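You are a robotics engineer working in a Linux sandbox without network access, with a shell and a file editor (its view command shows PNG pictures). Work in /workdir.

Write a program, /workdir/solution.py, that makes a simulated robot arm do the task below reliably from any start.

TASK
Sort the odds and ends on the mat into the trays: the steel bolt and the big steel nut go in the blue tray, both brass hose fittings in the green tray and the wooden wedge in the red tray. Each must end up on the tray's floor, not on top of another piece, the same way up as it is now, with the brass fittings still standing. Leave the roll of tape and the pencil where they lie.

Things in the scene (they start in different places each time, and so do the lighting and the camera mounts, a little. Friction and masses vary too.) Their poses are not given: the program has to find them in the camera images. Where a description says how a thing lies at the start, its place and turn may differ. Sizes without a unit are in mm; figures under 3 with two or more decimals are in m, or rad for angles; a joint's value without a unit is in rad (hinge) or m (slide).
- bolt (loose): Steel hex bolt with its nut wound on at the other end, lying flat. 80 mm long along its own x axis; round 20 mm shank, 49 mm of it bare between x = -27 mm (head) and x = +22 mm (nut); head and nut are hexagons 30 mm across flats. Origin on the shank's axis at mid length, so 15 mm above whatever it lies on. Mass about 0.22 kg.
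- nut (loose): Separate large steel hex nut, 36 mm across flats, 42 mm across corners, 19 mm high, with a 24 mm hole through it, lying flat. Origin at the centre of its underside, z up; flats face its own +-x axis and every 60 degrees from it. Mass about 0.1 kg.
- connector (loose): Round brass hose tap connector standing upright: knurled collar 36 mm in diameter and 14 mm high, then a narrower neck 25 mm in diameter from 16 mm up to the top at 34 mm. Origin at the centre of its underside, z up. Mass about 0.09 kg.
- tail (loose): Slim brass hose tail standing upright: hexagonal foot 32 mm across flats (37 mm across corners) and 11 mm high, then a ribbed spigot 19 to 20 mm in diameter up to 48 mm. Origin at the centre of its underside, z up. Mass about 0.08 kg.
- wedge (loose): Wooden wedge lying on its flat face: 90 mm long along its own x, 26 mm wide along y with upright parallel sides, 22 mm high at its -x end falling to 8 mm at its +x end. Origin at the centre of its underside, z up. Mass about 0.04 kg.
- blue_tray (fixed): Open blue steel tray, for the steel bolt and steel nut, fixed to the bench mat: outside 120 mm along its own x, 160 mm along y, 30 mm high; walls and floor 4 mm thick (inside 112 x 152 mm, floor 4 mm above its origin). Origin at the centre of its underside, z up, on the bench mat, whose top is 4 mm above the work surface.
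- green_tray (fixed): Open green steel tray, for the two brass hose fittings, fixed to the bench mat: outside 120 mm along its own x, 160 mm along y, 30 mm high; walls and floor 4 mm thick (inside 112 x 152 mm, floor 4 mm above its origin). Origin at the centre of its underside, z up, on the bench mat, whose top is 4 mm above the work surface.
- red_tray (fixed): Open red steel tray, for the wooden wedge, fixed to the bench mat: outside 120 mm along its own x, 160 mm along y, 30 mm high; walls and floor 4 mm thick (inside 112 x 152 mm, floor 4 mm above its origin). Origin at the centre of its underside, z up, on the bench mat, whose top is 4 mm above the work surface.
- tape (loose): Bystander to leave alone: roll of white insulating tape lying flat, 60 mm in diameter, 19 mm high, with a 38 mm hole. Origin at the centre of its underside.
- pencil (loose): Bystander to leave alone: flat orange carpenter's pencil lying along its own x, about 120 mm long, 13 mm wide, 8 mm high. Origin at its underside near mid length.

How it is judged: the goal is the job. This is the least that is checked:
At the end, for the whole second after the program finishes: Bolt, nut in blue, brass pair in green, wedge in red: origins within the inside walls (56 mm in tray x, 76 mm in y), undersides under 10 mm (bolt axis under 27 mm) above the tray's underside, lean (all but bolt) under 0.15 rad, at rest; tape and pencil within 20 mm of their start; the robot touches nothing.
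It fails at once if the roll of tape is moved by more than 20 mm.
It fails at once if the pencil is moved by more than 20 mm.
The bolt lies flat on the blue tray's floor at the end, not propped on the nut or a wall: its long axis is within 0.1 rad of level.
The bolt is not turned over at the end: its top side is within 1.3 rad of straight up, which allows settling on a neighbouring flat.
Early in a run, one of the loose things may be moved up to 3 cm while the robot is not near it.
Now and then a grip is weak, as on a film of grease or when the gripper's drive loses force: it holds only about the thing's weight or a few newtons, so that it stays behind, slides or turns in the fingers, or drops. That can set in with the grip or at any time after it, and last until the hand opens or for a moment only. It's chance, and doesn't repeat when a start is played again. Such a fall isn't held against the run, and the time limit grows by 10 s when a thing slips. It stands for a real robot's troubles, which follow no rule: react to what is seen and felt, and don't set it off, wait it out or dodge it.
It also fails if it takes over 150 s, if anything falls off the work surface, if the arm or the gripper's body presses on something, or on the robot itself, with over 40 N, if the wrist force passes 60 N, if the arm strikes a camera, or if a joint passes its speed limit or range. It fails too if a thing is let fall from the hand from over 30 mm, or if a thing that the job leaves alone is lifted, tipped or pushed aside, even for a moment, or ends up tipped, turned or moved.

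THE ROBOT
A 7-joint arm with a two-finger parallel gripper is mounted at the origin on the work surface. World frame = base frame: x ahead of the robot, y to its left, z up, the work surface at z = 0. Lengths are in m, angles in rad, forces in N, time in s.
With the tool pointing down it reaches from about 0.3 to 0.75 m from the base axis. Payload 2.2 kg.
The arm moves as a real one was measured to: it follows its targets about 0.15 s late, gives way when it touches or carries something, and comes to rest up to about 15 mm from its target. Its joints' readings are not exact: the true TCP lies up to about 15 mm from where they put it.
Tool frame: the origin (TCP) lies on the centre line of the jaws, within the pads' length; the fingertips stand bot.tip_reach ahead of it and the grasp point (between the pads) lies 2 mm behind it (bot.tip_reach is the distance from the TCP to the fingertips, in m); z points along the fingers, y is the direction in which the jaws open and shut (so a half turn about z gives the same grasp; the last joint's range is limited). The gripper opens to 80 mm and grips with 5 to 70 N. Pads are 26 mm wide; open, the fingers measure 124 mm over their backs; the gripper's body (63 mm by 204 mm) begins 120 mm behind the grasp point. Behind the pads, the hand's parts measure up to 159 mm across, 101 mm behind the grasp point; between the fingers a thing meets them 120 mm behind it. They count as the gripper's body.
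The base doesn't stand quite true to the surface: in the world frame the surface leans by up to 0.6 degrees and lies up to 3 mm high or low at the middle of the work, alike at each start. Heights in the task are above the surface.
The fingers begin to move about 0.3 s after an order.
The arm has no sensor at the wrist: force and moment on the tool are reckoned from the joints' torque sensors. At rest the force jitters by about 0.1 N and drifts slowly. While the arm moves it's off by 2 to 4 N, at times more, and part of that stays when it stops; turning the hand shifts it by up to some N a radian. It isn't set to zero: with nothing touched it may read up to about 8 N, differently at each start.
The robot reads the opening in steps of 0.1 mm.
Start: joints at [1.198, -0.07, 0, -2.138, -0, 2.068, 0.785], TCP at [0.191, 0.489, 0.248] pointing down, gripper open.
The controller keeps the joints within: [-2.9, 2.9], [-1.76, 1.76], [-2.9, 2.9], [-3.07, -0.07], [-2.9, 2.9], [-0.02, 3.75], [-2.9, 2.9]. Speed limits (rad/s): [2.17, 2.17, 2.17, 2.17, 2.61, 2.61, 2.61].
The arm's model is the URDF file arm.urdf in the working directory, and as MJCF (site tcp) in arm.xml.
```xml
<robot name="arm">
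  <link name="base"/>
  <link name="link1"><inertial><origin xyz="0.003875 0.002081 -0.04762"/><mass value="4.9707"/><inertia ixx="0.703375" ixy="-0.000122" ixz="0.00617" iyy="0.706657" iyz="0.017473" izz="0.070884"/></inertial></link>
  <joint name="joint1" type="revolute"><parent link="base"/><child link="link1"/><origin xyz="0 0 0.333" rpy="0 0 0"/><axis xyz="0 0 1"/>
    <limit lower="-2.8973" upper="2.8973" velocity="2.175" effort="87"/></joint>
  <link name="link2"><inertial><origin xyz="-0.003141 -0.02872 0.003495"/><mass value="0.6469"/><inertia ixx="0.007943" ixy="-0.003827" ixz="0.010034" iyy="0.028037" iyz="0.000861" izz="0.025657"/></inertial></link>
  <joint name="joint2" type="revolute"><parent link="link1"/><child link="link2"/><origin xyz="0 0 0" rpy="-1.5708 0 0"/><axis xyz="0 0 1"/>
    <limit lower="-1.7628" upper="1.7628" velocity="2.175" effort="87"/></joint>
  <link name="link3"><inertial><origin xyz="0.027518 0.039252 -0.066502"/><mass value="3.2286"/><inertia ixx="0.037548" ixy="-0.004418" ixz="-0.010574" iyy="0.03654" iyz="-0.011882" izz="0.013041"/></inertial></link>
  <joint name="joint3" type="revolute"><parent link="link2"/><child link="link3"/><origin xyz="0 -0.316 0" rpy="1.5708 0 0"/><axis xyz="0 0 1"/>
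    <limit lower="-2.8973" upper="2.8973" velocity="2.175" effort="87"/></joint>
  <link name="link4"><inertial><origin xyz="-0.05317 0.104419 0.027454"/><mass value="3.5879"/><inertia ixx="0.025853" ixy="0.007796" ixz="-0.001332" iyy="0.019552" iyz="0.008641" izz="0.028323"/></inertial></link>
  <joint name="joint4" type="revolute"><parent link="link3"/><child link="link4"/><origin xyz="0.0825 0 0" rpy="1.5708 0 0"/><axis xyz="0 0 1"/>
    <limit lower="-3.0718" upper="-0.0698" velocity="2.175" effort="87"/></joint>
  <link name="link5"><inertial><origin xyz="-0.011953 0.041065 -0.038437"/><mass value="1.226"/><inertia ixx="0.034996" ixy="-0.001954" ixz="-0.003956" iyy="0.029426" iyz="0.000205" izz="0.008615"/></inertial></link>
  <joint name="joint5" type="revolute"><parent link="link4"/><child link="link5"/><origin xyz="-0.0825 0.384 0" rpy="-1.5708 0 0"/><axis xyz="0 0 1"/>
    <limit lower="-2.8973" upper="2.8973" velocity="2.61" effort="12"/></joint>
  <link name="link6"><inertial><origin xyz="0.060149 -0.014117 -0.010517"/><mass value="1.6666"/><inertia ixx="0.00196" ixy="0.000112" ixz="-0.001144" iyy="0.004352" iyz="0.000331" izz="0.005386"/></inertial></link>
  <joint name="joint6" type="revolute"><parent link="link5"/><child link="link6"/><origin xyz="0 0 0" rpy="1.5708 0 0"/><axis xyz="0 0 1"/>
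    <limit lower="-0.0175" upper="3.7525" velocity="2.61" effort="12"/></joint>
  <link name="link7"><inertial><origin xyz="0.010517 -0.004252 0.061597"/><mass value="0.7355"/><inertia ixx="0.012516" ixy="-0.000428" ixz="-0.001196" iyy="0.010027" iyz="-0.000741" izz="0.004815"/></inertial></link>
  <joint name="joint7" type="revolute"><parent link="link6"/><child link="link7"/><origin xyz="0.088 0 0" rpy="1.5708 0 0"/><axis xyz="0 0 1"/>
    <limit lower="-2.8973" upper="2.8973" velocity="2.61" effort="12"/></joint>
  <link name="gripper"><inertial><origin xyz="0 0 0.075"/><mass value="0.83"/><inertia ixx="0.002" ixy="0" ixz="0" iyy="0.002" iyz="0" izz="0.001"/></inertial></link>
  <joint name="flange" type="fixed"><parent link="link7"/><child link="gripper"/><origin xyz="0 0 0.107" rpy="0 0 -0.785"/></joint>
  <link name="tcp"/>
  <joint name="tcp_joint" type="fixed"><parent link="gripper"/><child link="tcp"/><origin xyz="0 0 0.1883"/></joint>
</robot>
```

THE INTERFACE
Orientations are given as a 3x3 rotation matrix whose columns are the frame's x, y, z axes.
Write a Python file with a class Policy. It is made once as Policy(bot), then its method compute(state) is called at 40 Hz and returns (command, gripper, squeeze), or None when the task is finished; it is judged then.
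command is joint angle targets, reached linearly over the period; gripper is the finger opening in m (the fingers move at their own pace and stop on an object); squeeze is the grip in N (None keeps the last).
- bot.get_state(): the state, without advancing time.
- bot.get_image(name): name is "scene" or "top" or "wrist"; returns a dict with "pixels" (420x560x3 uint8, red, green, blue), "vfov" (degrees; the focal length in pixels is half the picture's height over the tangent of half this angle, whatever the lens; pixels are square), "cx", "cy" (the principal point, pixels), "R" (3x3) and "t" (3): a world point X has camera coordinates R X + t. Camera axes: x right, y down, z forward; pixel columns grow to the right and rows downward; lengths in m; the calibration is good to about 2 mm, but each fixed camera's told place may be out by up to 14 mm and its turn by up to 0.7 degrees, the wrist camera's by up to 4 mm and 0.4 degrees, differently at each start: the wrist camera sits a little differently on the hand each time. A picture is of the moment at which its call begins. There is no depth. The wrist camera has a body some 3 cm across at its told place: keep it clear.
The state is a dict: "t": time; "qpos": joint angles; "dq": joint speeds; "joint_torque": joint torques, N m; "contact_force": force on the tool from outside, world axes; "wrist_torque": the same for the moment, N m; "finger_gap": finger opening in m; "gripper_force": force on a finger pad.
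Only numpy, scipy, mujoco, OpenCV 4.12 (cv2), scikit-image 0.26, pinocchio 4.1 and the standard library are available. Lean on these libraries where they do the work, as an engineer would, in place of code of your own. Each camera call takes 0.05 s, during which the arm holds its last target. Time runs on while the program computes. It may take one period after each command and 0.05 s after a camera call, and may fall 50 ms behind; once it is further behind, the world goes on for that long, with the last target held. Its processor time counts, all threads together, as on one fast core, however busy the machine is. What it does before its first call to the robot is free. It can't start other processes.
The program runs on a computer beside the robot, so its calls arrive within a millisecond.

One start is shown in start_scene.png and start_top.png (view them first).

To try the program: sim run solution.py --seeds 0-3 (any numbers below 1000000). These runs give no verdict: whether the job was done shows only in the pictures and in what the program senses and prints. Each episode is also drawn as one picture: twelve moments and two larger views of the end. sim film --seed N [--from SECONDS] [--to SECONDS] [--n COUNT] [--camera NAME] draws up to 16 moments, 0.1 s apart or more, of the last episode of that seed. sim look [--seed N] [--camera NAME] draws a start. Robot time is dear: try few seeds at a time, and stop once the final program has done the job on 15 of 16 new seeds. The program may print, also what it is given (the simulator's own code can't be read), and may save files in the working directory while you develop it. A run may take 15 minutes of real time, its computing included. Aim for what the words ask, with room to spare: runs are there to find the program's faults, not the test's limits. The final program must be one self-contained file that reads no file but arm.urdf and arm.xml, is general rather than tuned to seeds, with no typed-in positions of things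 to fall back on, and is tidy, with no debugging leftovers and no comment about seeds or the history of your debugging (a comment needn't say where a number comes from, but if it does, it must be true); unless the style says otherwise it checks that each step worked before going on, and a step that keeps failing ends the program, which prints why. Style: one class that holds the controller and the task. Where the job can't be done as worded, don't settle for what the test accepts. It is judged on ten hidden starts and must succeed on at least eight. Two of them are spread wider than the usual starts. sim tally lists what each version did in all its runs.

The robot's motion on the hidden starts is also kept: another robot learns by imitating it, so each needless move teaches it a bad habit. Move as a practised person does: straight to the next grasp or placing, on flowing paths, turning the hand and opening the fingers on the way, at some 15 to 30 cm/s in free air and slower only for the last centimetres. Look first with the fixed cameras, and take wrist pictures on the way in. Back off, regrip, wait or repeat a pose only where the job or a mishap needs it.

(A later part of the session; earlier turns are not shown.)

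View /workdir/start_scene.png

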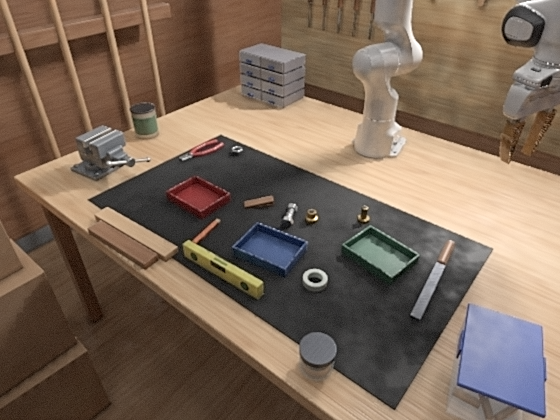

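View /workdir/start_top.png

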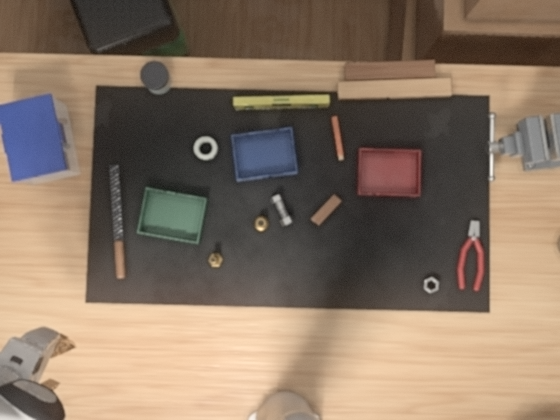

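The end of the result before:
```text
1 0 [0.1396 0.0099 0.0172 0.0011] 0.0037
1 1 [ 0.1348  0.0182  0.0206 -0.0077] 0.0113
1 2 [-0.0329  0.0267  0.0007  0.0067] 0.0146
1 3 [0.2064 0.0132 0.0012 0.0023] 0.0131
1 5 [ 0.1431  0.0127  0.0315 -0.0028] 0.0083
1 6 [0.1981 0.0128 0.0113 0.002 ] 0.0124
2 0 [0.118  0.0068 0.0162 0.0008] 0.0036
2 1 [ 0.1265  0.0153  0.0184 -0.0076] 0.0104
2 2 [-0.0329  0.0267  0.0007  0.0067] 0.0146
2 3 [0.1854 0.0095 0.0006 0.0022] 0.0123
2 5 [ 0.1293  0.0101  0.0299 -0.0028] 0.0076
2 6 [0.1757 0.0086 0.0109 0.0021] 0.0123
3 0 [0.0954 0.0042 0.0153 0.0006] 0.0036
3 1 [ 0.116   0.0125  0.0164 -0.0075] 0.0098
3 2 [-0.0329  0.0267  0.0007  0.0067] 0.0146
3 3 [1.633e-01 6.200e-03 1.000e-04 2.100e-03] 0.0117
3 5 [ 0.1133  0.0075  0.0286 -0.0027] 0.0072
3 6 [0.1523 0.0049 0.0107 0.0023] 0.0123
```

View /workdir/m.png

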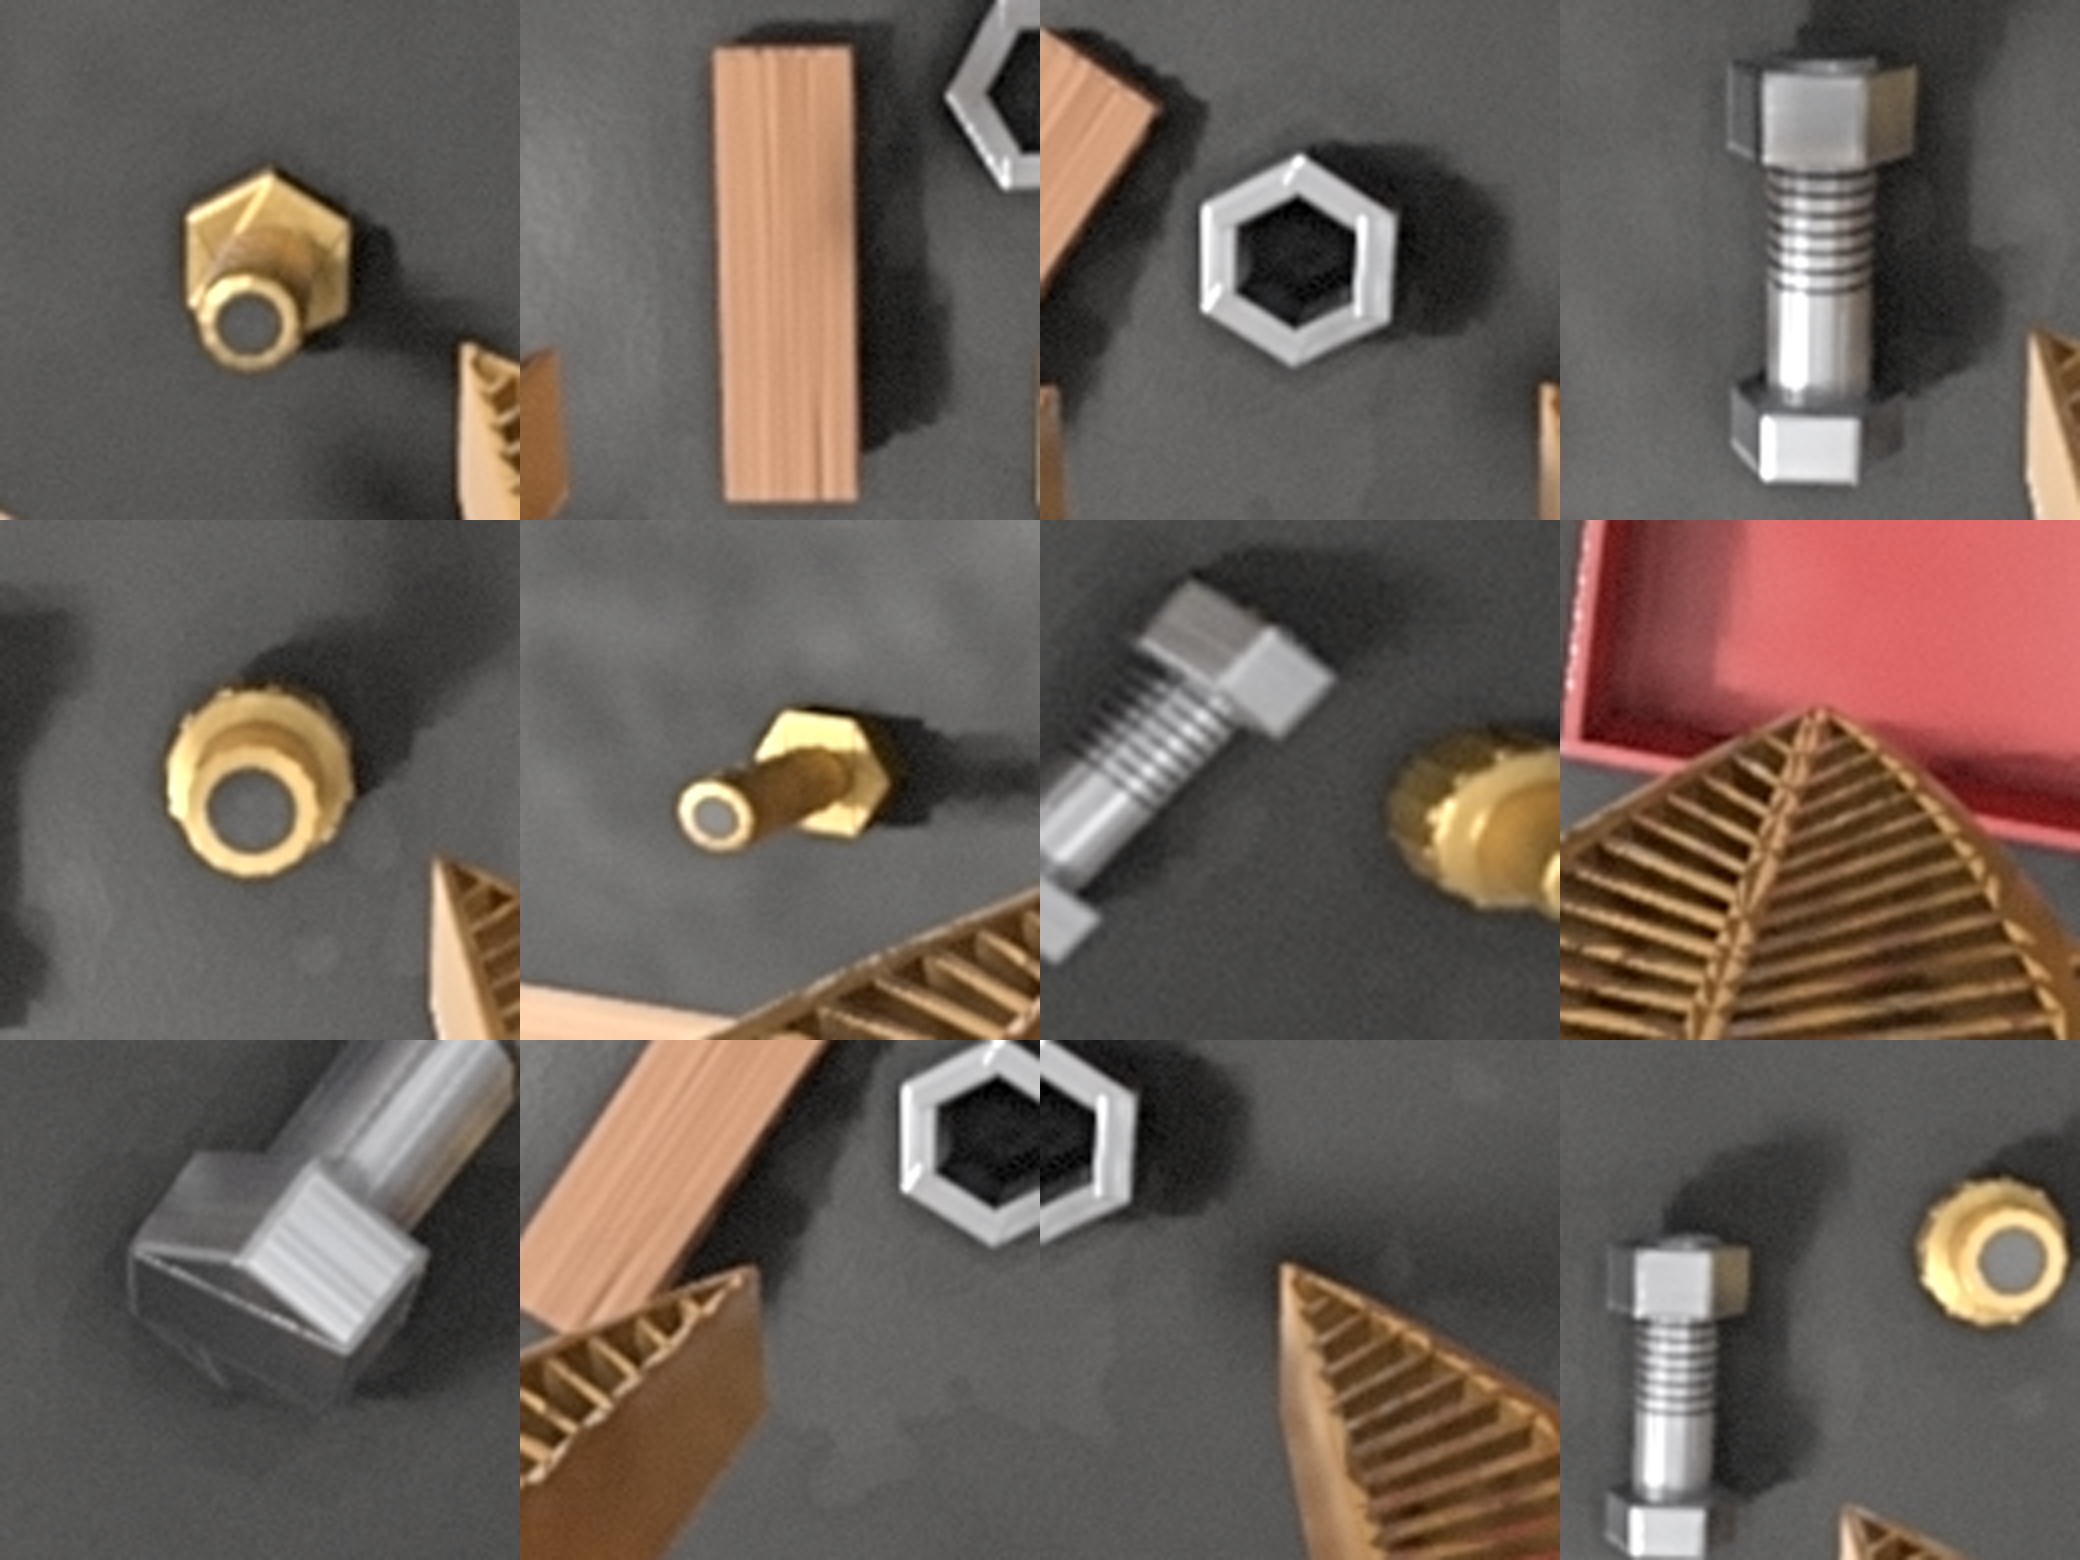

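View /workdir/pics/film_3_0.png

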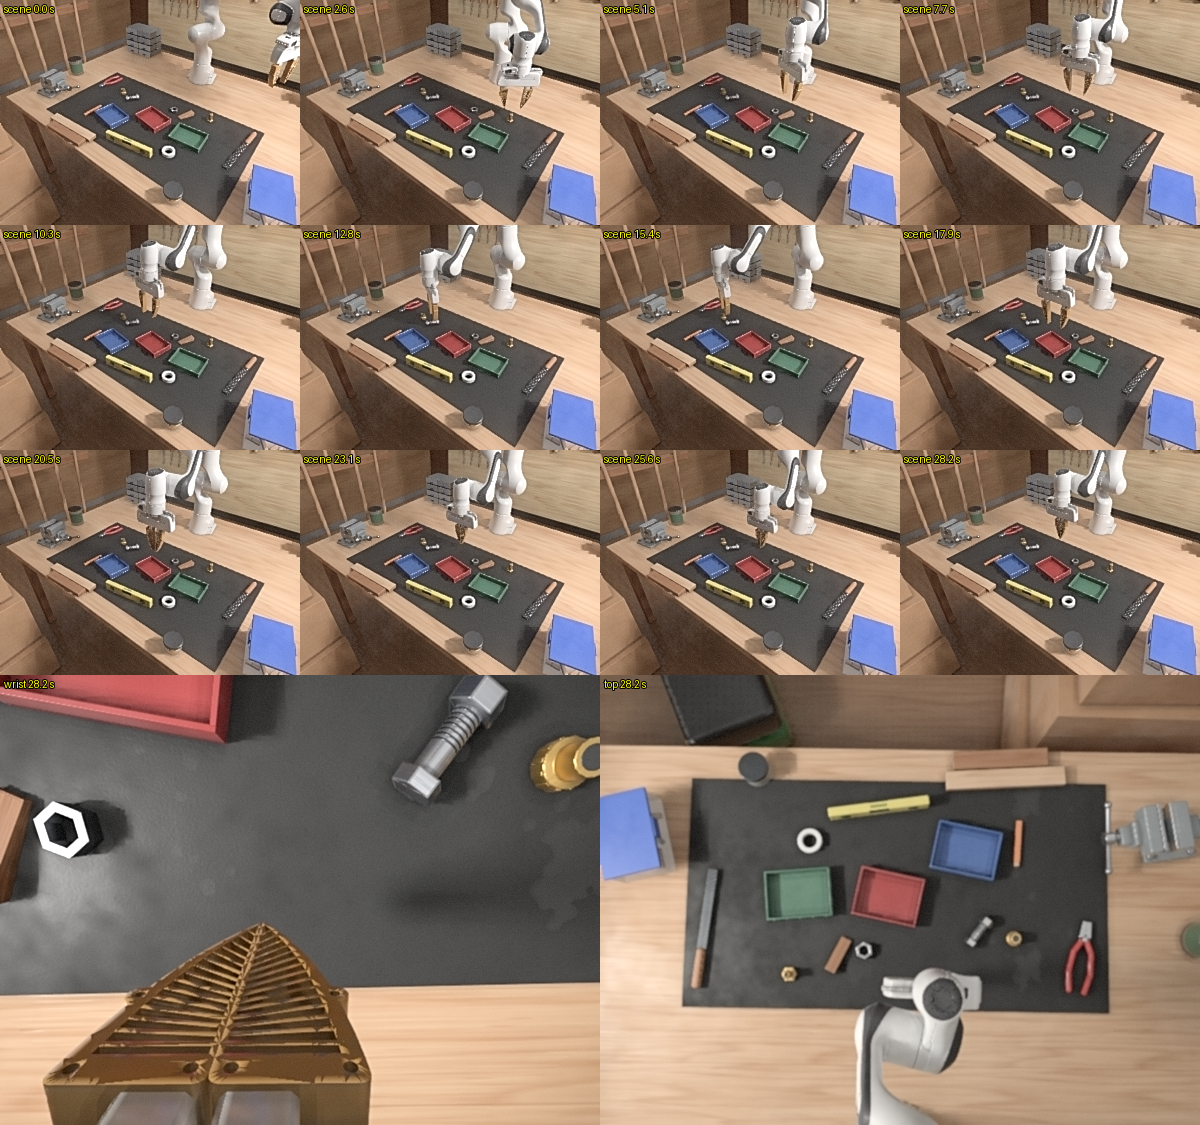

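```bash
cd /workdir; cat > dev/ident.py <<'E'
import pickle,numpy as np,mujoco
from scipy.optimize import least_squares
np.set_printoptions(precision=3,suppress=True,linewidth=200)
log,pics=pickle.load(open('data/p1.pkl','rb')); log=log[1:]
t=np.array([l[0]['t'] for l in log]); q=np.array([l[0]['qpos'] for l in log]); dq=np.array([l[0]['dq'] for l in log]); c=np.array([l[1] for l in log])
ddq=np.gradient(dq,t,axis=0)
m=mujoco.MjModel.from_xml_path('arm.xml'); d=mujoco.MjData(m)
Js=[];Ma=[]
for i in range(len(t)):
    d.qpos[:]=q[i]; d.qvel[:]=dq[i]; mujoco.mj_forward(m,d); J=np.zeros((6,7)); b=d.xpos[-1]
    mujoco.mj_jac(m,d,J[:3],J[3:],b,m.nbody-1); Js.append(J); r=np.zeros(7); mujoco.mj_mulM(m,d,r,ddq[i]); Ma.append(r)
Js=np.array(Js);Ma=np.array(Ma)
Kq=np.array([40,30,50,25,35,25,10.]);Dq=np.array([4,6,5,5,3,2,1.])
for kx in (400,750):
 for dl in (0.025,0.04,.055,.07):
  cc=np.stack([np.interp(t-dl,t,c[:,j]) for j in range(7)],1); e=cc-q
  Kx=np.array([kx]*3+[15]*3);Dx=np.array([37]*3+[2]*3)
  tau=Kq*e-Dq*dq+np.einsum('nij,ni->nj',Js,Kx*np.einsum('nij,nj->ni',Js,e)-Dx*np.einsum('nij,nj->ni',Js,dq))-Ma
  print(kx,dl)
  for j in range(7):
    k=abs(dq[:,j])>.02
    if k.sum()<5: print(j,tau[:,j].min(),tau[:,j].max());continue
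    A=np.c_[np.sign(dq[k,j]),dq[k,j],np.ones(k.sum())]; x=np.linalg.lstsq(A,tau[k,j],rcond=None)[0]; print('  ',j,x,np.std(A@x-tau[k,j]).round(3),end='')
  print()
E
python dev/ident.py
```

```text
400 0.025
   0 [0.959 5.167 0.116] 0.685   1 [ 1.503 -1.583 -0.743] 0.373   2 [ 0.819  4.943 -0.243] 0.481   3 [0.443 1.772 0.535] 0.4764 -0.9635471595124148 1.2146577297147965
   5 [0.927 1.6   0.072] 0.281   6 [0.267 1.917 0.06 ] 0.448
400 0.04
   0 [0.838 3.193 0.022] 0.485   1 [ 1.346 -1.754 -0.779] 0.441   2 [ 0.372  0.4   -0.054] 0.346   3 [0.319 0.814 0.552] 0.3874 -0.7987222625944699 0.930722573962582
   5 [0.917 1.544 0.071] 0.272   6 [0.289 1.532 0.037] 0.342
400 0.055
   0 [ 0.724  1.193 -0.071] 0.446   1 [ 1.194 -1.971 -0.816] 0.624   2 [-0.078 -3.907  0.135] 0.674   3 [ 0.196 -0.16   0.571] 0.44 -0.6342191174540773 0.6479093473471588
   5 [0.908 1.483 0.07 ] 0.267   6 [0.312 1.142 0.015] 0.239
400 0.07
   0 [ 0.623 -0.863 -0.164] 0.567   1 [ 1.053 -2.28  -0.856] 0.853   2 [-0.538 -7.746  0.326] 1.111   3 [ 0.072 -1.163  0.59 ] 0.5024 -0.4703594758687756 0.3822021072347629
   5 [0.9   1.413 0.07 ] 0.268   6 [ 0.337  0.74  -0.009] 0.139
750 0.025
   0 [ 1.898 14.735  0.712] 1.781   1 [ 2.596  1.783 -0.759] 1.975   2 [ 4.191 29.608 -1.494] 3.431   3 [1.666 7.884 0.725] 1.3934 -0.9602906695418256 1.2923187167576236
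   5 [ 0.819 -0.092  0.141] 0.248   6 [0.267 1.917 0.06 ] 0.448
750 0.04
   0 [ 1.66  11.754  0.537] 1.303   1 [ 2.337  1.587 -0.828] 1.518   2 [ 3.411 21.369 -1.17 ] 2.612   3 [1.442 6.362 0.759] 1.0484 -0.8485864137987308 0.9999526749171115
   5 [ 0.821 -0.014  0.139] 0.193   6 [0.289 1.532 0.037] 0.342
750 0.055
   0 [1.433 8.731 0.363] 0.856   1 [ 2.088  1.318 -0.901] 1.063   2 [ 2.622 13.556 -0.846] 1.798   3 [1.218 4.817 0.794] 0.7124 -0.7416764727992501 0.7087477240105181
   5 [0.823 0.064 0.136] 0.139   6 [0.312 1.142 0.015] 0.239
750 0.07
   0 [1.225 5.623 0.189] 0.48   1 [ 1.857  0.901 -0.978] 0.614   2 [ 1.817  6.592 -0.519] 1.0   3 [0.993 3.224 0.83 ] 0.3964 -0.6402085816920049 0.4331760288364896
   5 [0.826 0.144 0.135] 0.087   6 [ 0.337  0.74  -0.009] 0.139
```

```bash
cd /workdir; sed -i 's/for kx in (400,750)/for kx in (750,)/; s/(0.025,0.04,.055,.07)/(.08,.085,.09,.1)/' dev/ident.py; python dev/ident.py
```

```text
750 0.08
   0 [1.093 3.518 0.073] 0.309   1 [ 1.713  0.546 -1.031] 0.335   2 [ 1.274  2.354 -0.301] 0.512   3 [0.843 2.141 0.855] 0.2054 -0.5843057976190571 0.288344062925243
   5 [0.828 0.198 0.134] 0.057   6 [ 0.355  0.467 -0.025] 0.076
750 0.085
   0 [1.031 2.448 0.016] 0.277   1 [ 1.646  0.331 -1.059] 0.223   2 [ 1.     0.436 -0.191] 0.343   3 [0.768 1.588 0.867] 0.1334 -0.5585962702036579 0.3079147982690833
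   5 [0.828 0.226 0.134] 0.047   6 [ 0.364  0.328 -0.033] 0.046
750 0.09
   0 [ 0.969  1.378 -0.042] 0.292   1 [ 1.58   0.116 -1.087] 0.186   2 [ 0.725 -1.481 -0.082] 0.35   3 [0.693 1.035 0.88 ] 0.1154 -0.5420324186195105 0.32891021469964826
   5 [0.829 0.253 0.134] 0.044   6 [ 0.374  0.189 -0.041] 0.02
750 0.1
   0 [ 0.846 -0.761 -0.158] 0.427   1 [ 1.446 -0.314 -1.143] 0.381   2 [ 0.177 -5.315  0.138] 0.762   3 [ 0.543 -0.071  0.905] 0.2544 -0.5101274488853049 0.37090104756078995
   5 [0.831 0.308 0.133] 0.06   6 [ 0.393 -0.09  -0.057] 0.053
```

```bash
cd /workdir; mkdir -p looks; time (for s in $(seq 0 23); do f=$(sim look --seed $s --camera wrist | awk '{print $2}'); mv $f looks/w$s.png; done; for s in $(seq 0 47); do f=$(sim look --seed $s --camera top | awk '{print $2}'); mv $f looks/t$s.png; done); python -c "
import cv2,numpy as np
a=[cv2.resize(cv2.imread(f'looks/w{i}.png')[205:305,150:350],None,fx=2.5,fy=2.5,interpolation=cv2.INTER_CUBIC) for i in range(24)]
cv2.imwrite('m.png',np.vstack([np.hstack(a[i:i+4]) for i in range(0,24,4)]))
a=[cv2.imread(f'looks/t{i}.png')[70:335,70:510] for i in range(6,36)]
cv2.imwrite('m2.png',np.vstack([np.hstack(a[i:i+5]) for i in range(0,30,5)]))
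"
```

View /workdir/m.png

View /workdir/m2.png

```text

real	1m29.931s
user	0m1.908s
sys	0m0.575s
```

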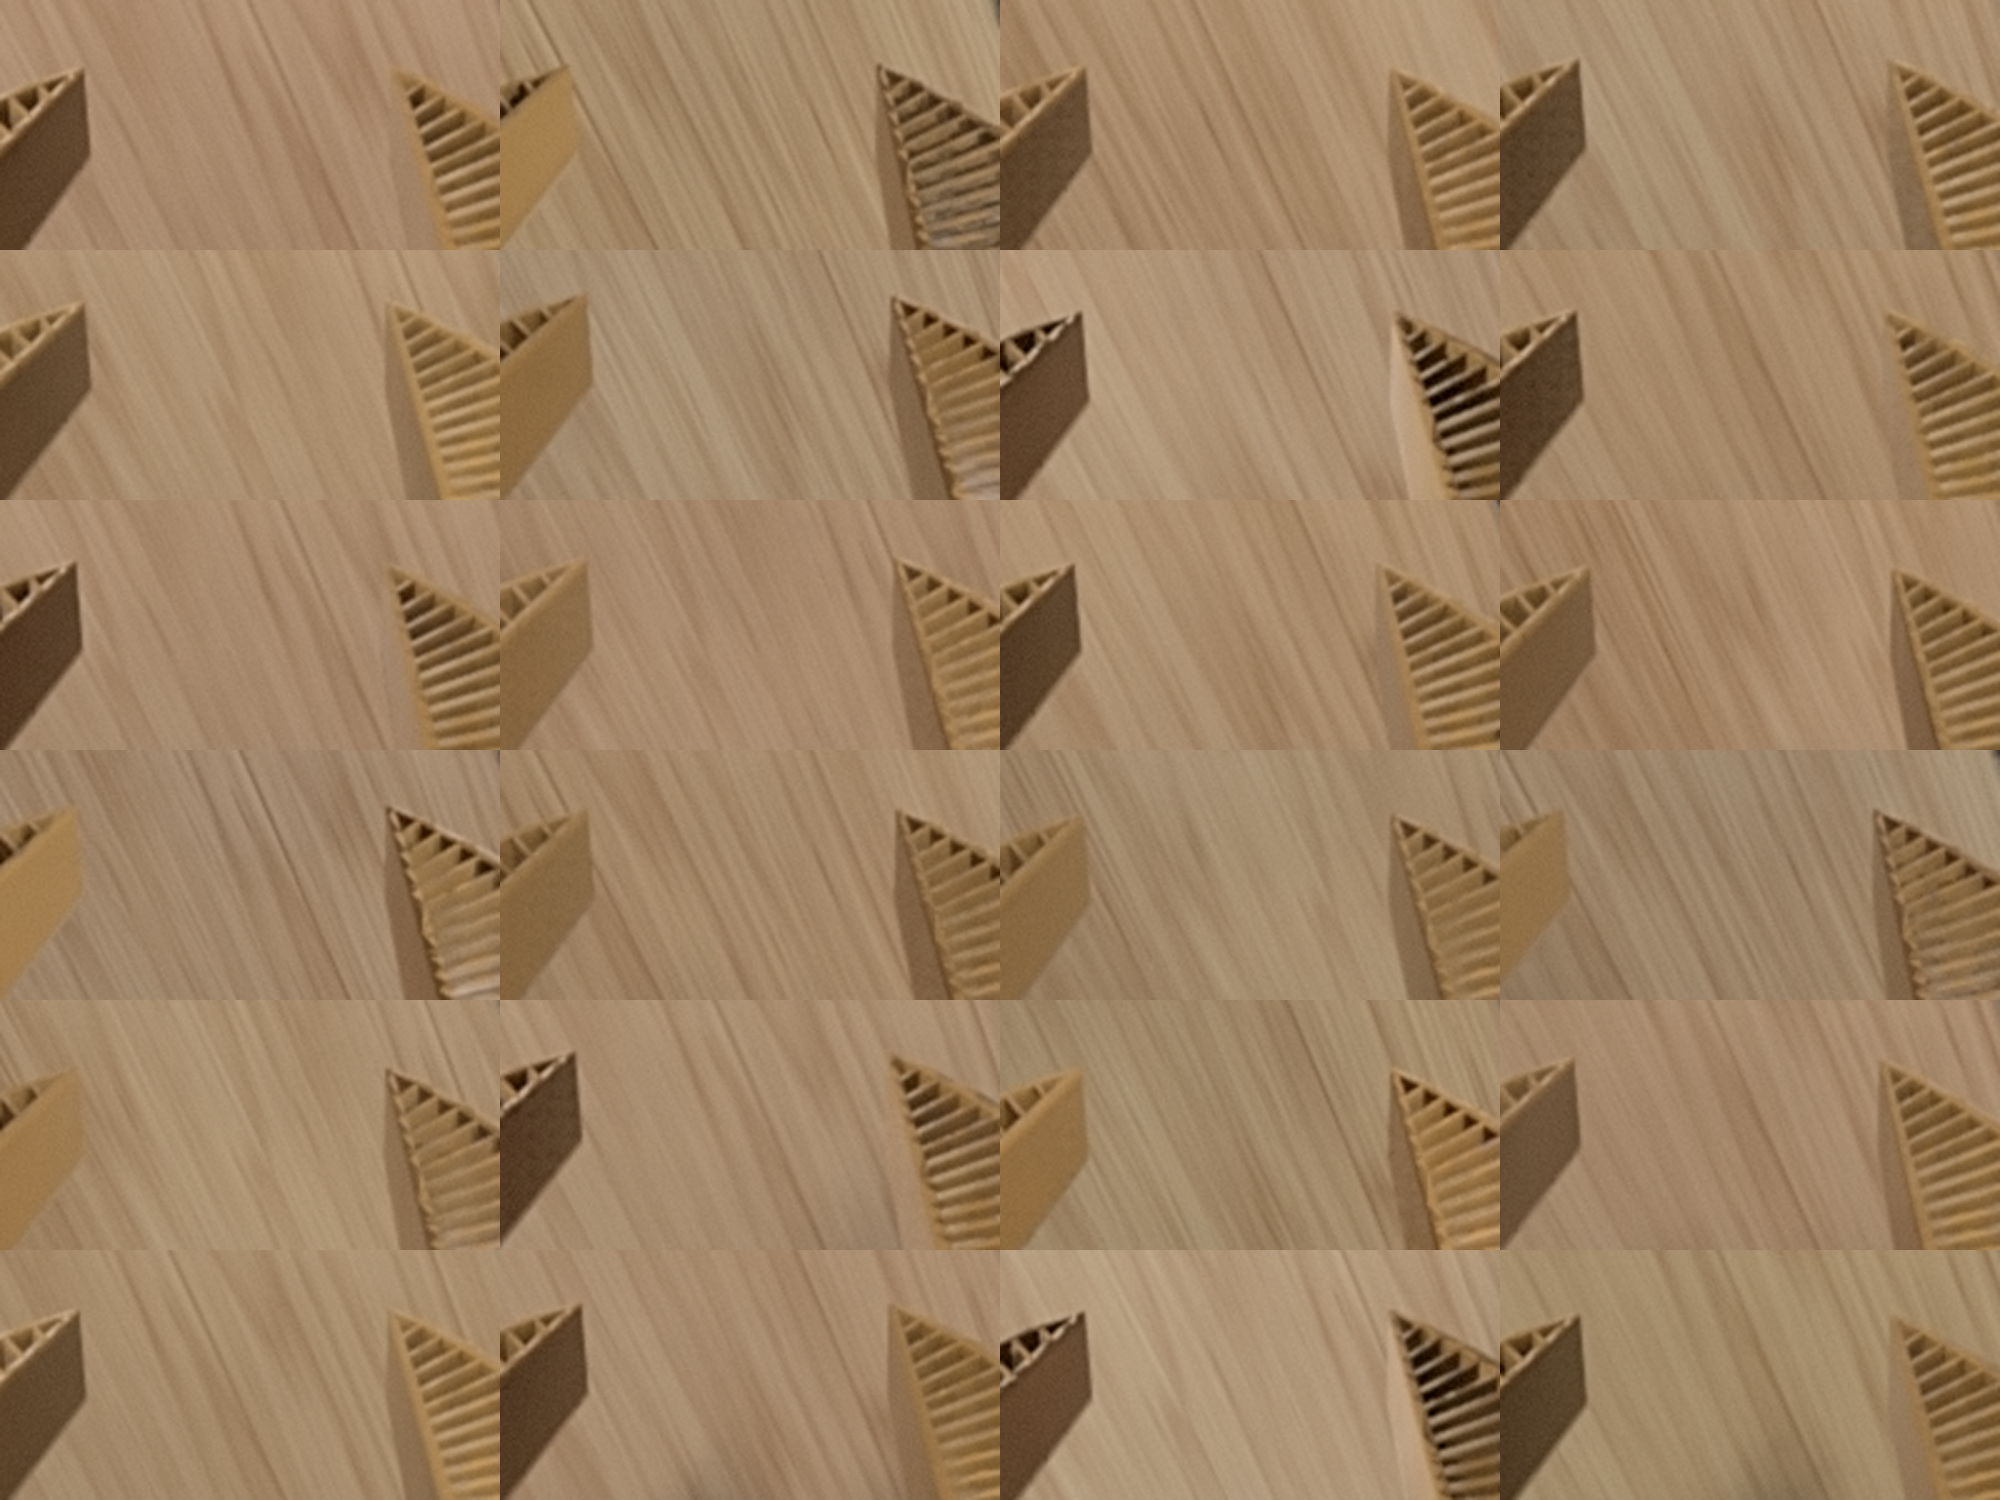

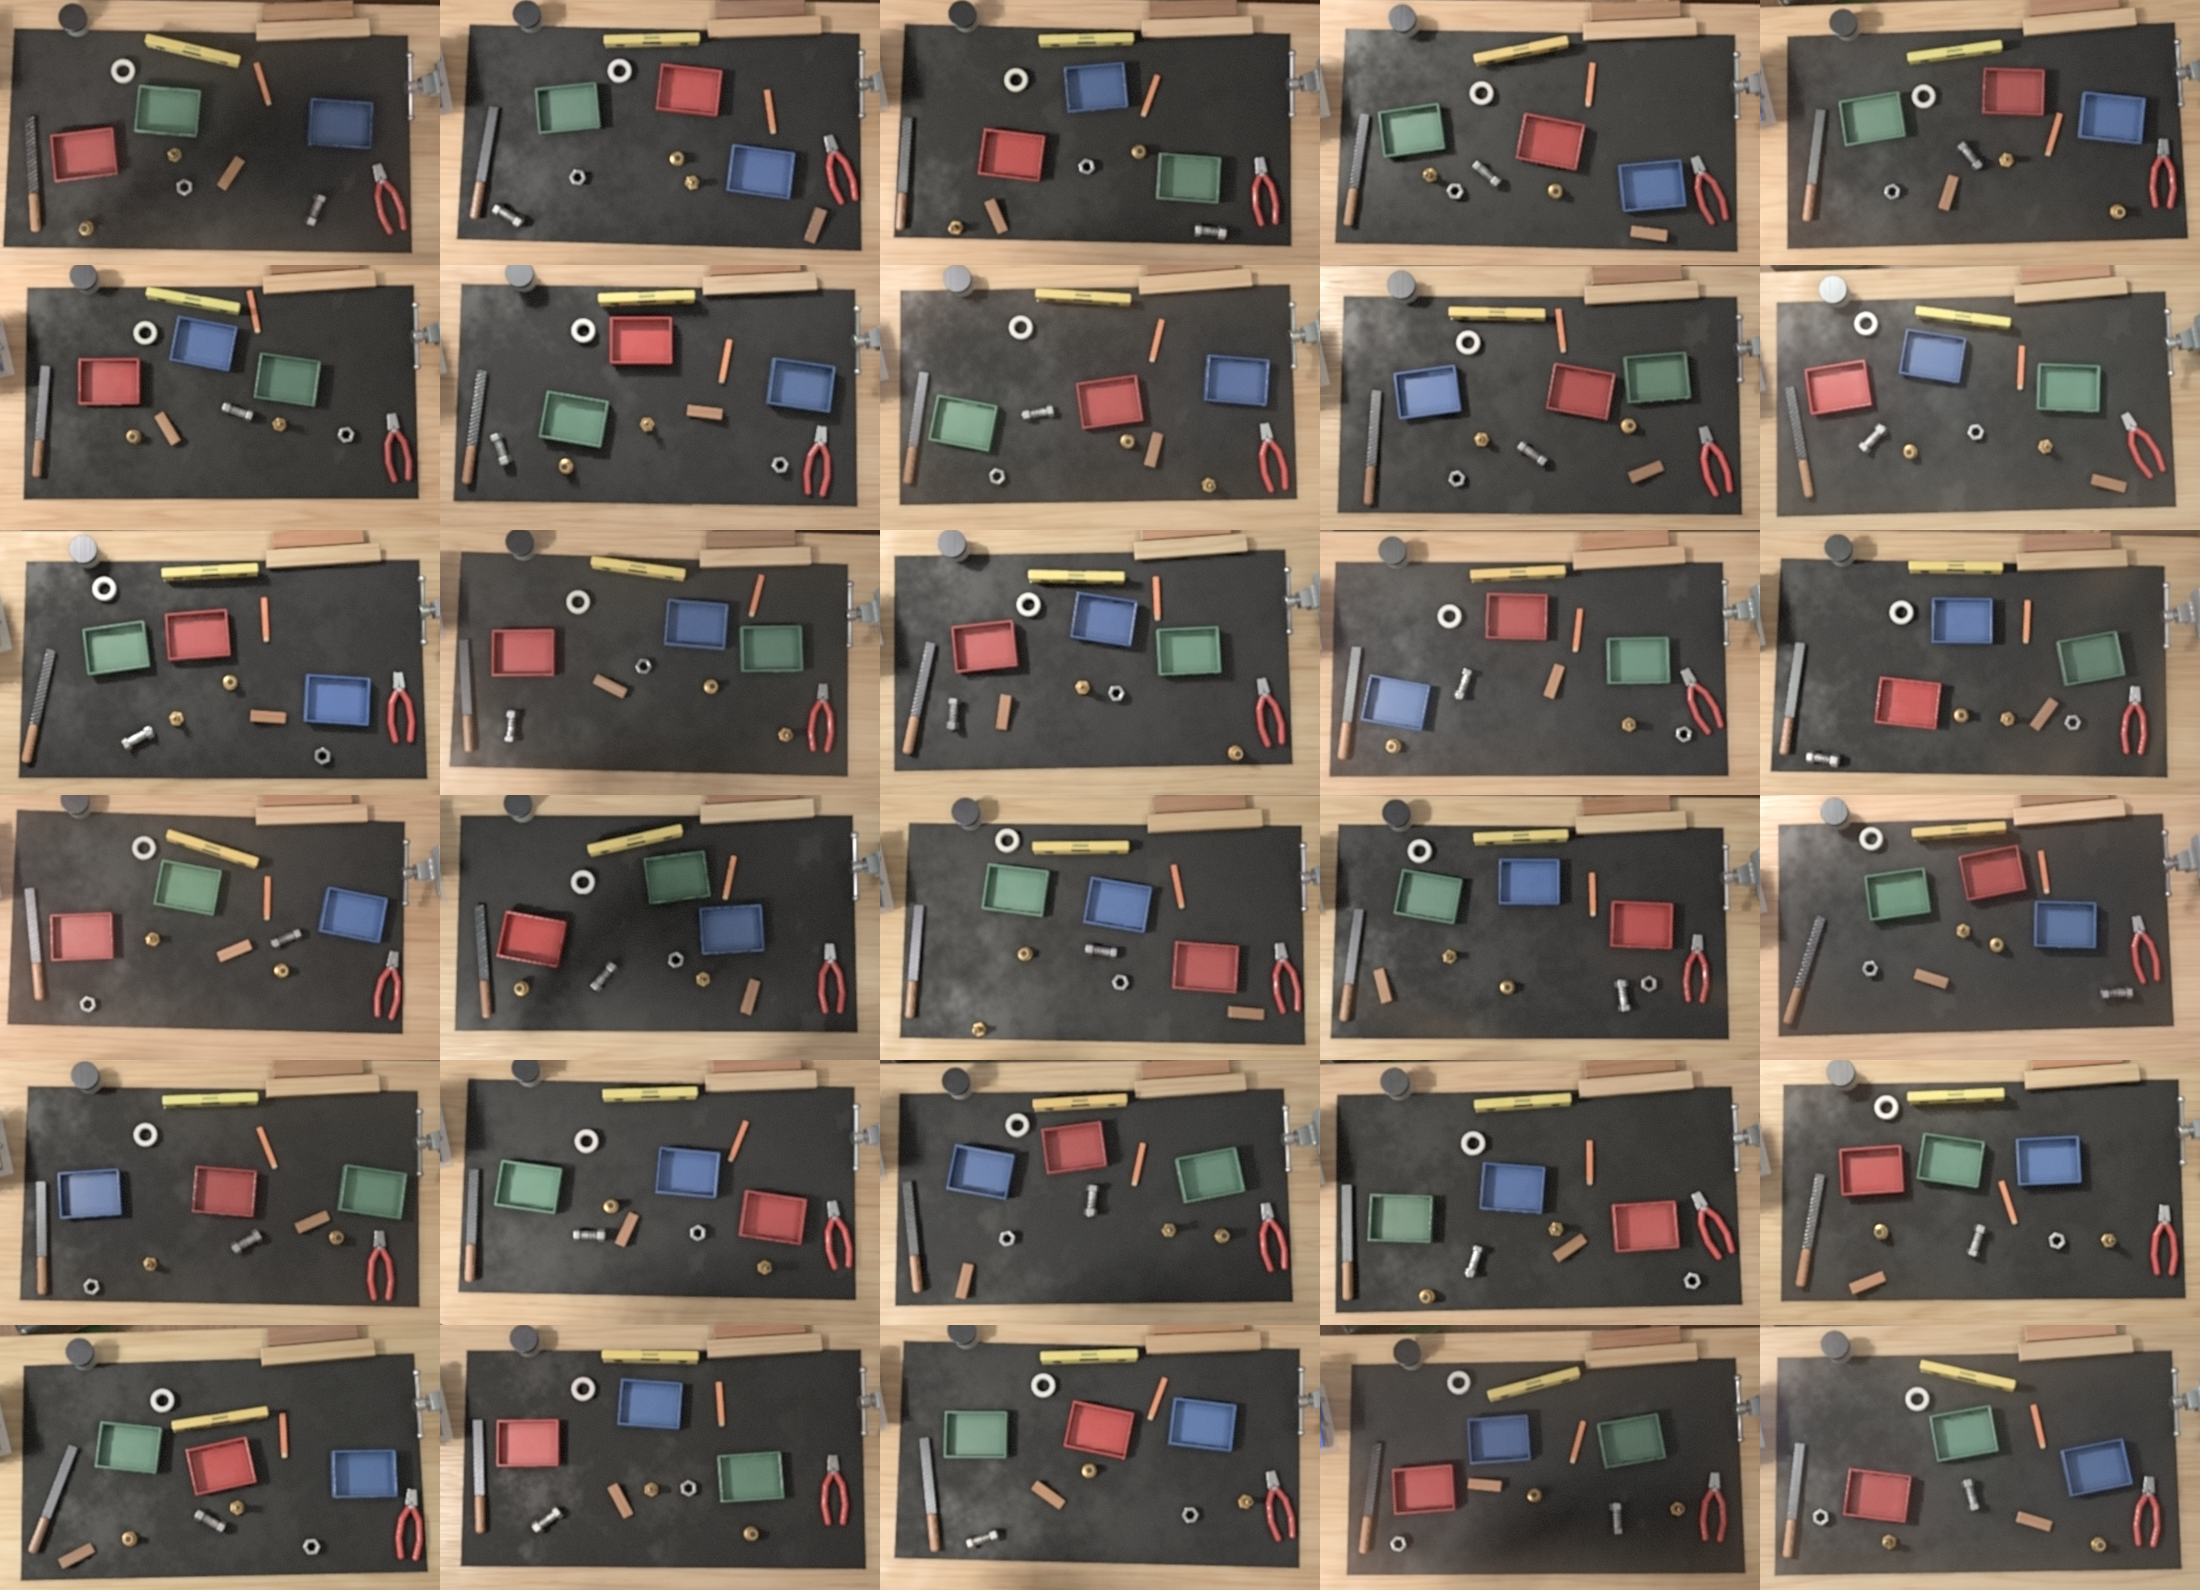

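```bash
cd /workdir; cat > dev/col.py <<'E'
import cv2,numpy as np,pickle
np.set_printoptions(precision=2,suppress=True,linewidth=200)
log,pics=pickle.load(open('data/p1.pkl','rb'))
w=[p[3]['pixels'] for p in pics if p[1]=='wrist']
def sag(im,v0,v1,us):
    g=cv2.GaussianBlur(im[...,0].astype('f4'),(0,0),1); d=np.abs(np.gradient(g,axis=0))[v0:v1]; o=[]
    for u in us:
        k=d[1:-1,u].argmax()+1; a,b,c=d[k-1:k+2,u]; o.append(v0+k+.5*(a-c)/(a-2*b+c))
    x=np.array(us)-280; p=np.polyfit(x,o,2); print('v',p[2],'k1~',p[0]/(p[2]-210),np.std(np.polyval(p,x)-o))
sag(w[14],395,419,list(range(2,35))+list(range(150,160))*0+list(range(355,555)))
sag(w[16],315,350,list(range(2,35))+list(range(355,555)))
for s in (0,1,2): sag(cv2.imread(f'looks/t{s}.png')[...,::-1],300,325,list(range(100,460)))
for s in range(0,48,6):
    im=cv2.imread(f'looks/t{s}.png')[...,::-1].astype('f4')[100:305,90:480]
    m=np.median(im.reshape(-1,3),0); im=im/(m/m.mean()); h=cv2.cvtColor((im/255).astype('f4'),cv2.COLOR_RGB2HSV)
    v=h[...,2]; bg=cv2.medianBlur((v*255).clip(0,255).astype('u1'),61)/255
    n,l,st,c=cv2.connectedComponentsWithStats(((v>bg*1.4+.02)|(h[...,1]>.3)).astype('u1'))
    print(s,m)
    for i in range(1,n):
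        if st[i,4]>60:
            r=cv2.minAreaRect(np.argwhere(l==i).astype('f4'))[1]; print('  ',np.sort(r)*2.63,np.percentile(h[l==i][:,0],[15,50,85]),np.percentile(h[l==i][:,1],[15,50,85]),np.median(v[l==i]/bg[l==i]).round(1))
E
python dev/col.py
```

```text
v 408.506874185345 k1~ 4.498909226289619e-08 2.611347229200171
v 330.66074687195055 k1~ -4.923739231172431e-09 0.05107334010174317
v 312.44515967743087 k1~ 2.0896237503332584e-08 0.08482184068884423
v 315.2427789879206 k1~ 5.2072772986546565e-08 0.11897657021222839
v 309.1380408687284 k1~ -6.4241787677127676e-09 0.09061842692961865
0 [74. 73. 70.]
   [15.78 76.27] [25.58 26.41 27.1 ] [0.2  0.22 0.24] 2.9
   [ 40.65 264.89] [50.1  51.46 52.33] [0.29 0.34 0.36] 2.7
   [132.74 172.97] [221.15 221.67 222.37] [0.39 0.45 0.48] 1.3
   [ 32.05 121.35] [18.8  19.42 20.88] [0.34 0.4  0.54] 2.2
   [60.49 63.12] [225.62 228.25 236.56] [0.02 0.02 0.02] 2.8
   [132.65 173.58] [357.88 358.64 359.1 ] [0.39 0.47 0.49] 1.4
   [ 76.27 118.35] [150.55 151.5  153.1 ] [0.18 0.23 0.23] 1.6
   [ 19.78 190.61] [220.24 222.63 225.62] [0.06 0.06 0.07] 1.5
   [27.29 92.5 ] [154.55 156.41 158.72] [0.12 0.13 0.15] 1.6
   [ 41.82 113.48] [151.08 151.97 153.  ] [0.21 0.22 0.23] 1.5
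   [24.72 83.11] [223.89 231.53 246.65] [0.03 0.04 0.05] 2.2
   [ 81.32 188.49] [  1.3  357.9  359.15] [0.25 0.43 0.5 ] 2.3
   [34.19 47.34] [35.39 36.16 36.93] [0.25 0.3  0.34] 2.2
   [36.2  95.61] [20.8  21.54 22.25] [0.28 0.33 0.37] 2.1
   [39.45 42.08] [222.82 229.02 235.98] [0.03 0.04 0.05] 2.1
   [30.22 96.39] [20.04 21.19 22.29] [0.21 0.32 0.38] 1.6
   [36.82 42.08] [34.85 35.91 36.76] [0.23 0.3  0.39] 1.8
6 [63. 59. 54.]
   [14.52 47.4 ] [202.89 205.55 211.95] [0.11 0.13 0.13] 1.7
   [ 49.75 266.63] [47.59 53.6  55.03] [0.24 0.3  0.37] 2.2
   [60.49 63.12] [211.28 213.18 214.9 ] [0.07 0.08 0.09] 2.9
   [ 29.11 121.43] [18.66 19.79 22.13] [0.31 0.35 0.44] 2.3
   [ 78.47 125.55] [162.63 166.91 171.37] [0.17 0.19 0.25] 1.6
   [ 74.63 124.25] [159.86 161.84 164.93] [0.2  0.25 0.26] 1.8
   [133.44 175.91] [220.71 221.25 222.15] [0.38 0.43 0.45] 1.4
   [18.41 44.71] [162.56 163.57 164.68] [0.24 0.25 0.25] 1.5
   [134.53 177.25] [354.64 355.94 357.39] [0.38 0.42 0.45] 1.4
   [33.47 37.19] [39.39 40.49 42.17] [0.2  0.24 0.32] 2.0
   [37.93 97.74] [23.57 24.77 25.69] [0.24 0.28 0.32] 2.5
   [ 83.51 195.24] [  2.79 353.83 357.7 ] [0.19 0.38 0.43] 2.1
   [39.45 42.08] [222.56 224.78 228.64] [0.08 0.09 0.1 ] 2.5
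   [ 35.6  100.81] [22.09 23.57 24.63] [0.19 0.26 0.35] 1.9
   [28.63 85.99] [225.97 231.39 243.47] [0.06 0.08 0.1 ] 2.3
   [31.56 39.45] [37.28 38.42 39.77] [0.17 0.25 0.32] 1.8
12 [71. 69. 67.]
   [ 31.56 260.37] [37.79 48.97 55.74] [0.32 0.36 0.47] 1.1
   [  5.26 123.61] [28.76 30.87 32.79] [0.34 0.4  0.48] 0.6
   [142.02 176.21] [  0.2  359.21 359.89] [0.43 0.49 0.53] 1.4
   [63.12 63.12] [176.75 192.4  198.24] [0.01 0.02 0.03] 2.9
   [ 29.4  122.78] [19.88 20.52 21.29] [0.34 0.39 0.46] 2.3
   [132.04 178.16] [218.83 219.39 220.06] [0.36 0.41 0.44] 1.4
   [ 34.83 304.37] [ 23.33 199.59 207.32] [0.06 0.06 0.36] 1.8
   [124.09 166.03] [150.03 151.18 152.37] [0.17 0.23 0.24] 1.7
   [ 39.56 100.8 ] [23.31 23.95 24.58] [0.26 0.31 0.35] 2.6
   [38.2  43.13] [34.24 35.01 35.53] [0.27 0.31 0.35] 2.1
   [ 78.9  189.36] [  0.71 189.46 359.51] [0.12 0.43 0.47] 2.3
   [24.94 85.83] [169.85 182.05 187.73] [0.03 0.04 0.04] 2.1
   [42.08 49.97] [33.1  34.61 37.68] [0.26 0.32 0.37] 2.0
   [39.05 44.63] [172.31 184.47 190.63] [0.03 0.03 0.04] 2.5
18 [77. 75. 73.]
   [ 45.67 258.28] [47.68 52.02 53.13] [0.29 0.34 0.43] 2.3
   [ 28.42 118.71] [17.93 18.53 19.77] [0.33 0.39 0.45] 2.4
   [62.34 63.51] [133.58 159.03 169.95] [0.01 0.02 0.02] 2.6
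   [128.41 169.49] [221.12 221.69 222.5 ] [0.35 0.4  0.42] 1.4
   [135.01 174.06] [  0.49 359.18 359.85] [0.39 0.42 0.47] 1.4
   [ 76.28 122.99] [149.5  150.49 151.6 ] [0.19 0.23 0.25] 1.9
   [ 68.42 121.85] [149.76 151.07 152.65] [0.17 0.22 0.23] 1.6
   [ 35.59 300.19] [ 24.4  214.18 220.88] [0.06 0.07 0.34] 1.9
   [ 80.37 185.62] [  0.54 207.88 359.53] [0.21 0.43 0.47] 2.2
   [41.95 43.3 ] [35.42 36.38 37.24] [0.28 0.33 0.38] 2.0
   [36.82 39.45] [205.26 210.8  210.8 ] [0.04 0.05 0.05] 2.3
   [36.74 95.25] [23.42 24.07 24.69] [0.27 0.31 0.34] 2.2
   [21.38 81.92] [205.41 210.8  210.8 ] [0.03 0.04 0.05] 2.0
   [48.28 48.61] [34.23 35.52 36.36] [0.29 0.33 0.38] 1.9
24 [66. 64. 62.]
   [ 43.89 271.5 ] [47.89 50.59 51.41] [0.31 0.36 0.41] 1.3
   [61.37 61.37] [191.23 199.38 205.19] [0.02 0.03 0.03] 3.1
   [128.87 168.32] [219.33 219.87 220.61] [0.39 0.45 0.46] 1.4
   [121.14 161.52] [153.03 154.4  155.77] [0.18 0.21 0.23] 1.7
   [ 28.93 120.98] [19.14 19.76 20.94] [0.34 0.4  0.48] 2.5
   [131.6  177.86] [  0.23   1.68 359.68] [0.41 0.5  0.53] 1.4
   [ 36.79 296.95] [ 24.92 216.73 220.68] [0.07 0.08 0.32] 1.8
   [ 78.9 184.1] [  1.04   6.02 359.1 ] [0.17 0.4  0.48] 2.1
   [37.43 40.75] [36.44 37.17 38.18] [0.24 0.3  0.37] 1.8
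   [39.55 93.77] [25.04 25.6  26.19] [0.25 0.29 0.34] 2.3
   [38.81 42.34] [221.99 240.91 287.01] [0.01 0.02 0.03] 2.3
   [36.82 47.34] [36.25 37.3  39.3 ] [0.27 0.31 0.36] 1.7
   [30.79 85.58] [210.94 217.6  224.45] [0.02 0.03 0.04] 2.7
30 [74. 72. 68.]
   [ 44.71 260.37] [45.43 53.21 54.96] [0.29 0.32 0.4 ] 1.4
   [60.49 60.49] [215.53 221.11 233.46] [0.02 0.03 0.04] 2.8
   [136.09 175.51] [219.66 220.13 220.79] [0.38 0.43 0.46] 1.5
   [122.77 162.56] [156.95 157.84 158.99] [0.2  0.23 0.24] 1.7
   [139.77 178.82] [  4.19 358.34 358.99] [0.39 0.46 0.49] 1.4
   [ 34.89 300.89] [ 21.66 217.99 224.91] [0.04 0.06 0.33] 1.7
   [ 27.91 124.74] [17.11 17.71 19.32] [0.32 0.37 0.43] 2.5
   [ 52.6  189.36] [  1.57 356.07 359.04] [0.06 0.43 0.5 ] 2.3
   [37.19 48.35] [37.16 38.73 41.94] [0.21 0.28 0.33] 1.9
   [24.95 85.66] [213.14 215.84 221.11] [0.04 0.05 0.05] 2.5
   [42.08 42.08] [213.16 217.51 221.11] [0.04 0.05 0.05] 2.7
   [39.45 42.08] [37.84 38.61 39.42] [0.24 0.3  0.37] 2.0
   [ 42.98 101.09] [21.33 22.19 23.83] [0.27 0.32 0.35] 2.3
36 [73. 70. 68.]
   [ 39.26 265.59] [51.65 54.57 55.6 ] [0.28 0.33 0.38] 1.8
   [ 18.41 268.26] [30.66 32.21 33.73] [0.23 0.31 0.34] 1.1
   [ 54.24 114.13] [149.96 151.22 152.67] [0.17 0.24 0.25] 1.8
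   [ 54.85 118.42] [151.75 152.77 156.15] [0.12 0.23 0.24] 1.6
   [ 28.94 122.29] [20.64 21.32 22.37] [0.32 0.38 0.43] 2.4
   [60.49 65.75] [200.97 203.87 207.65] [0.04 0.04 0.05] 3.0
   [134.55 176.28] [219.52 219.97 220.93] [0.36 0.41 0.42] 1.3
   [135.29 181.  ] [  0.29 359.37 359.74] [0.39 0.5  0.52] 1.3
   [37.   95.04] [23.87 24.67 25.41] [0.24 0.29 0.33] 2.5
   [ 18.41 149.91] [215.53 217.01 219.32] [0.07 0.08 0.08] 2.2
   [ 80.63 185.42] [  0.7    4.45 359.34] [0.3  0.43 0.48] 2.0
   [39.45 47.34] [35.72 37.2  38.55] [0.25 0.3  0.34] 2.0
   [25.88 84.68] [205.03 205.89 208.49] [0.06 0.07 0.08] 2.6
   [37.19 40.91] [34.52 36.04 37.6 ] [0.24 0.3  0.39] 1.9
   [39.45 42.08] [203.74 207.22 208.52] [0.06 0.07 0.07] 2.2
42 [78. 75. 72.]
   [10.52 57.86] [35.95 37.16 37.44] [0.18 0.2  0.22] 1.6
   [  8.8  284.34] [32.61 33.79 35.14] [0.31 0.34 0.37] 0.8
   [ 39.83 254.86] [43.35 47.35 48.41] [0.28 0.32 0.36] 2.0
   [59.51 61.37] [203.04 206.27 207.47] [0.04 0.06 0.06] 2.6
   [ 28.06 117.17] [15.69 16.61 17.91] [0.32 0.36 0.41] 2.2
   [125.56 164.32] [220.31 221.05 222.99] [0.35 0.4  0.43] 1.4
   [130.97 176.56] [356.49 358.49 359.29] [0.37 0.42 0.45] 1.3
   [ 24.24 184.56] [207.85 209.31 211.2 ] [0.08 0.1  0.11] 1.8
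   [121.19 162.24] [155.64 156.52 158.31] [0.19 0.23 0.24] 1.7
   [36.46 90.57] [22.07 23.73 24.72] [0.2  0.27 0.31] 2.4
   [31.56 31.56] [36.98 38.34 40.04] [0.21 0.26 0.32] 1.8
   [ 83.17 192.95] [  1.05   7.2  359.11] [0.31 0.42 0.46] 1.5
   [ 29.27 101.78] [24.84 25.63 26.98] [0.23 0.29 0.34] 1.7
   [36.82 42.08] [208.56 211.2  213.86] [0.07 0.08 0.08] 2.2
   [23.1  84.24] [211.2  214.45 218.1 ] [0.05 0.06 0.07] 2.2
   [35.29 35.29] [37.71 38.94 41.76] [0.18 0.25 0.33] 1.8
```

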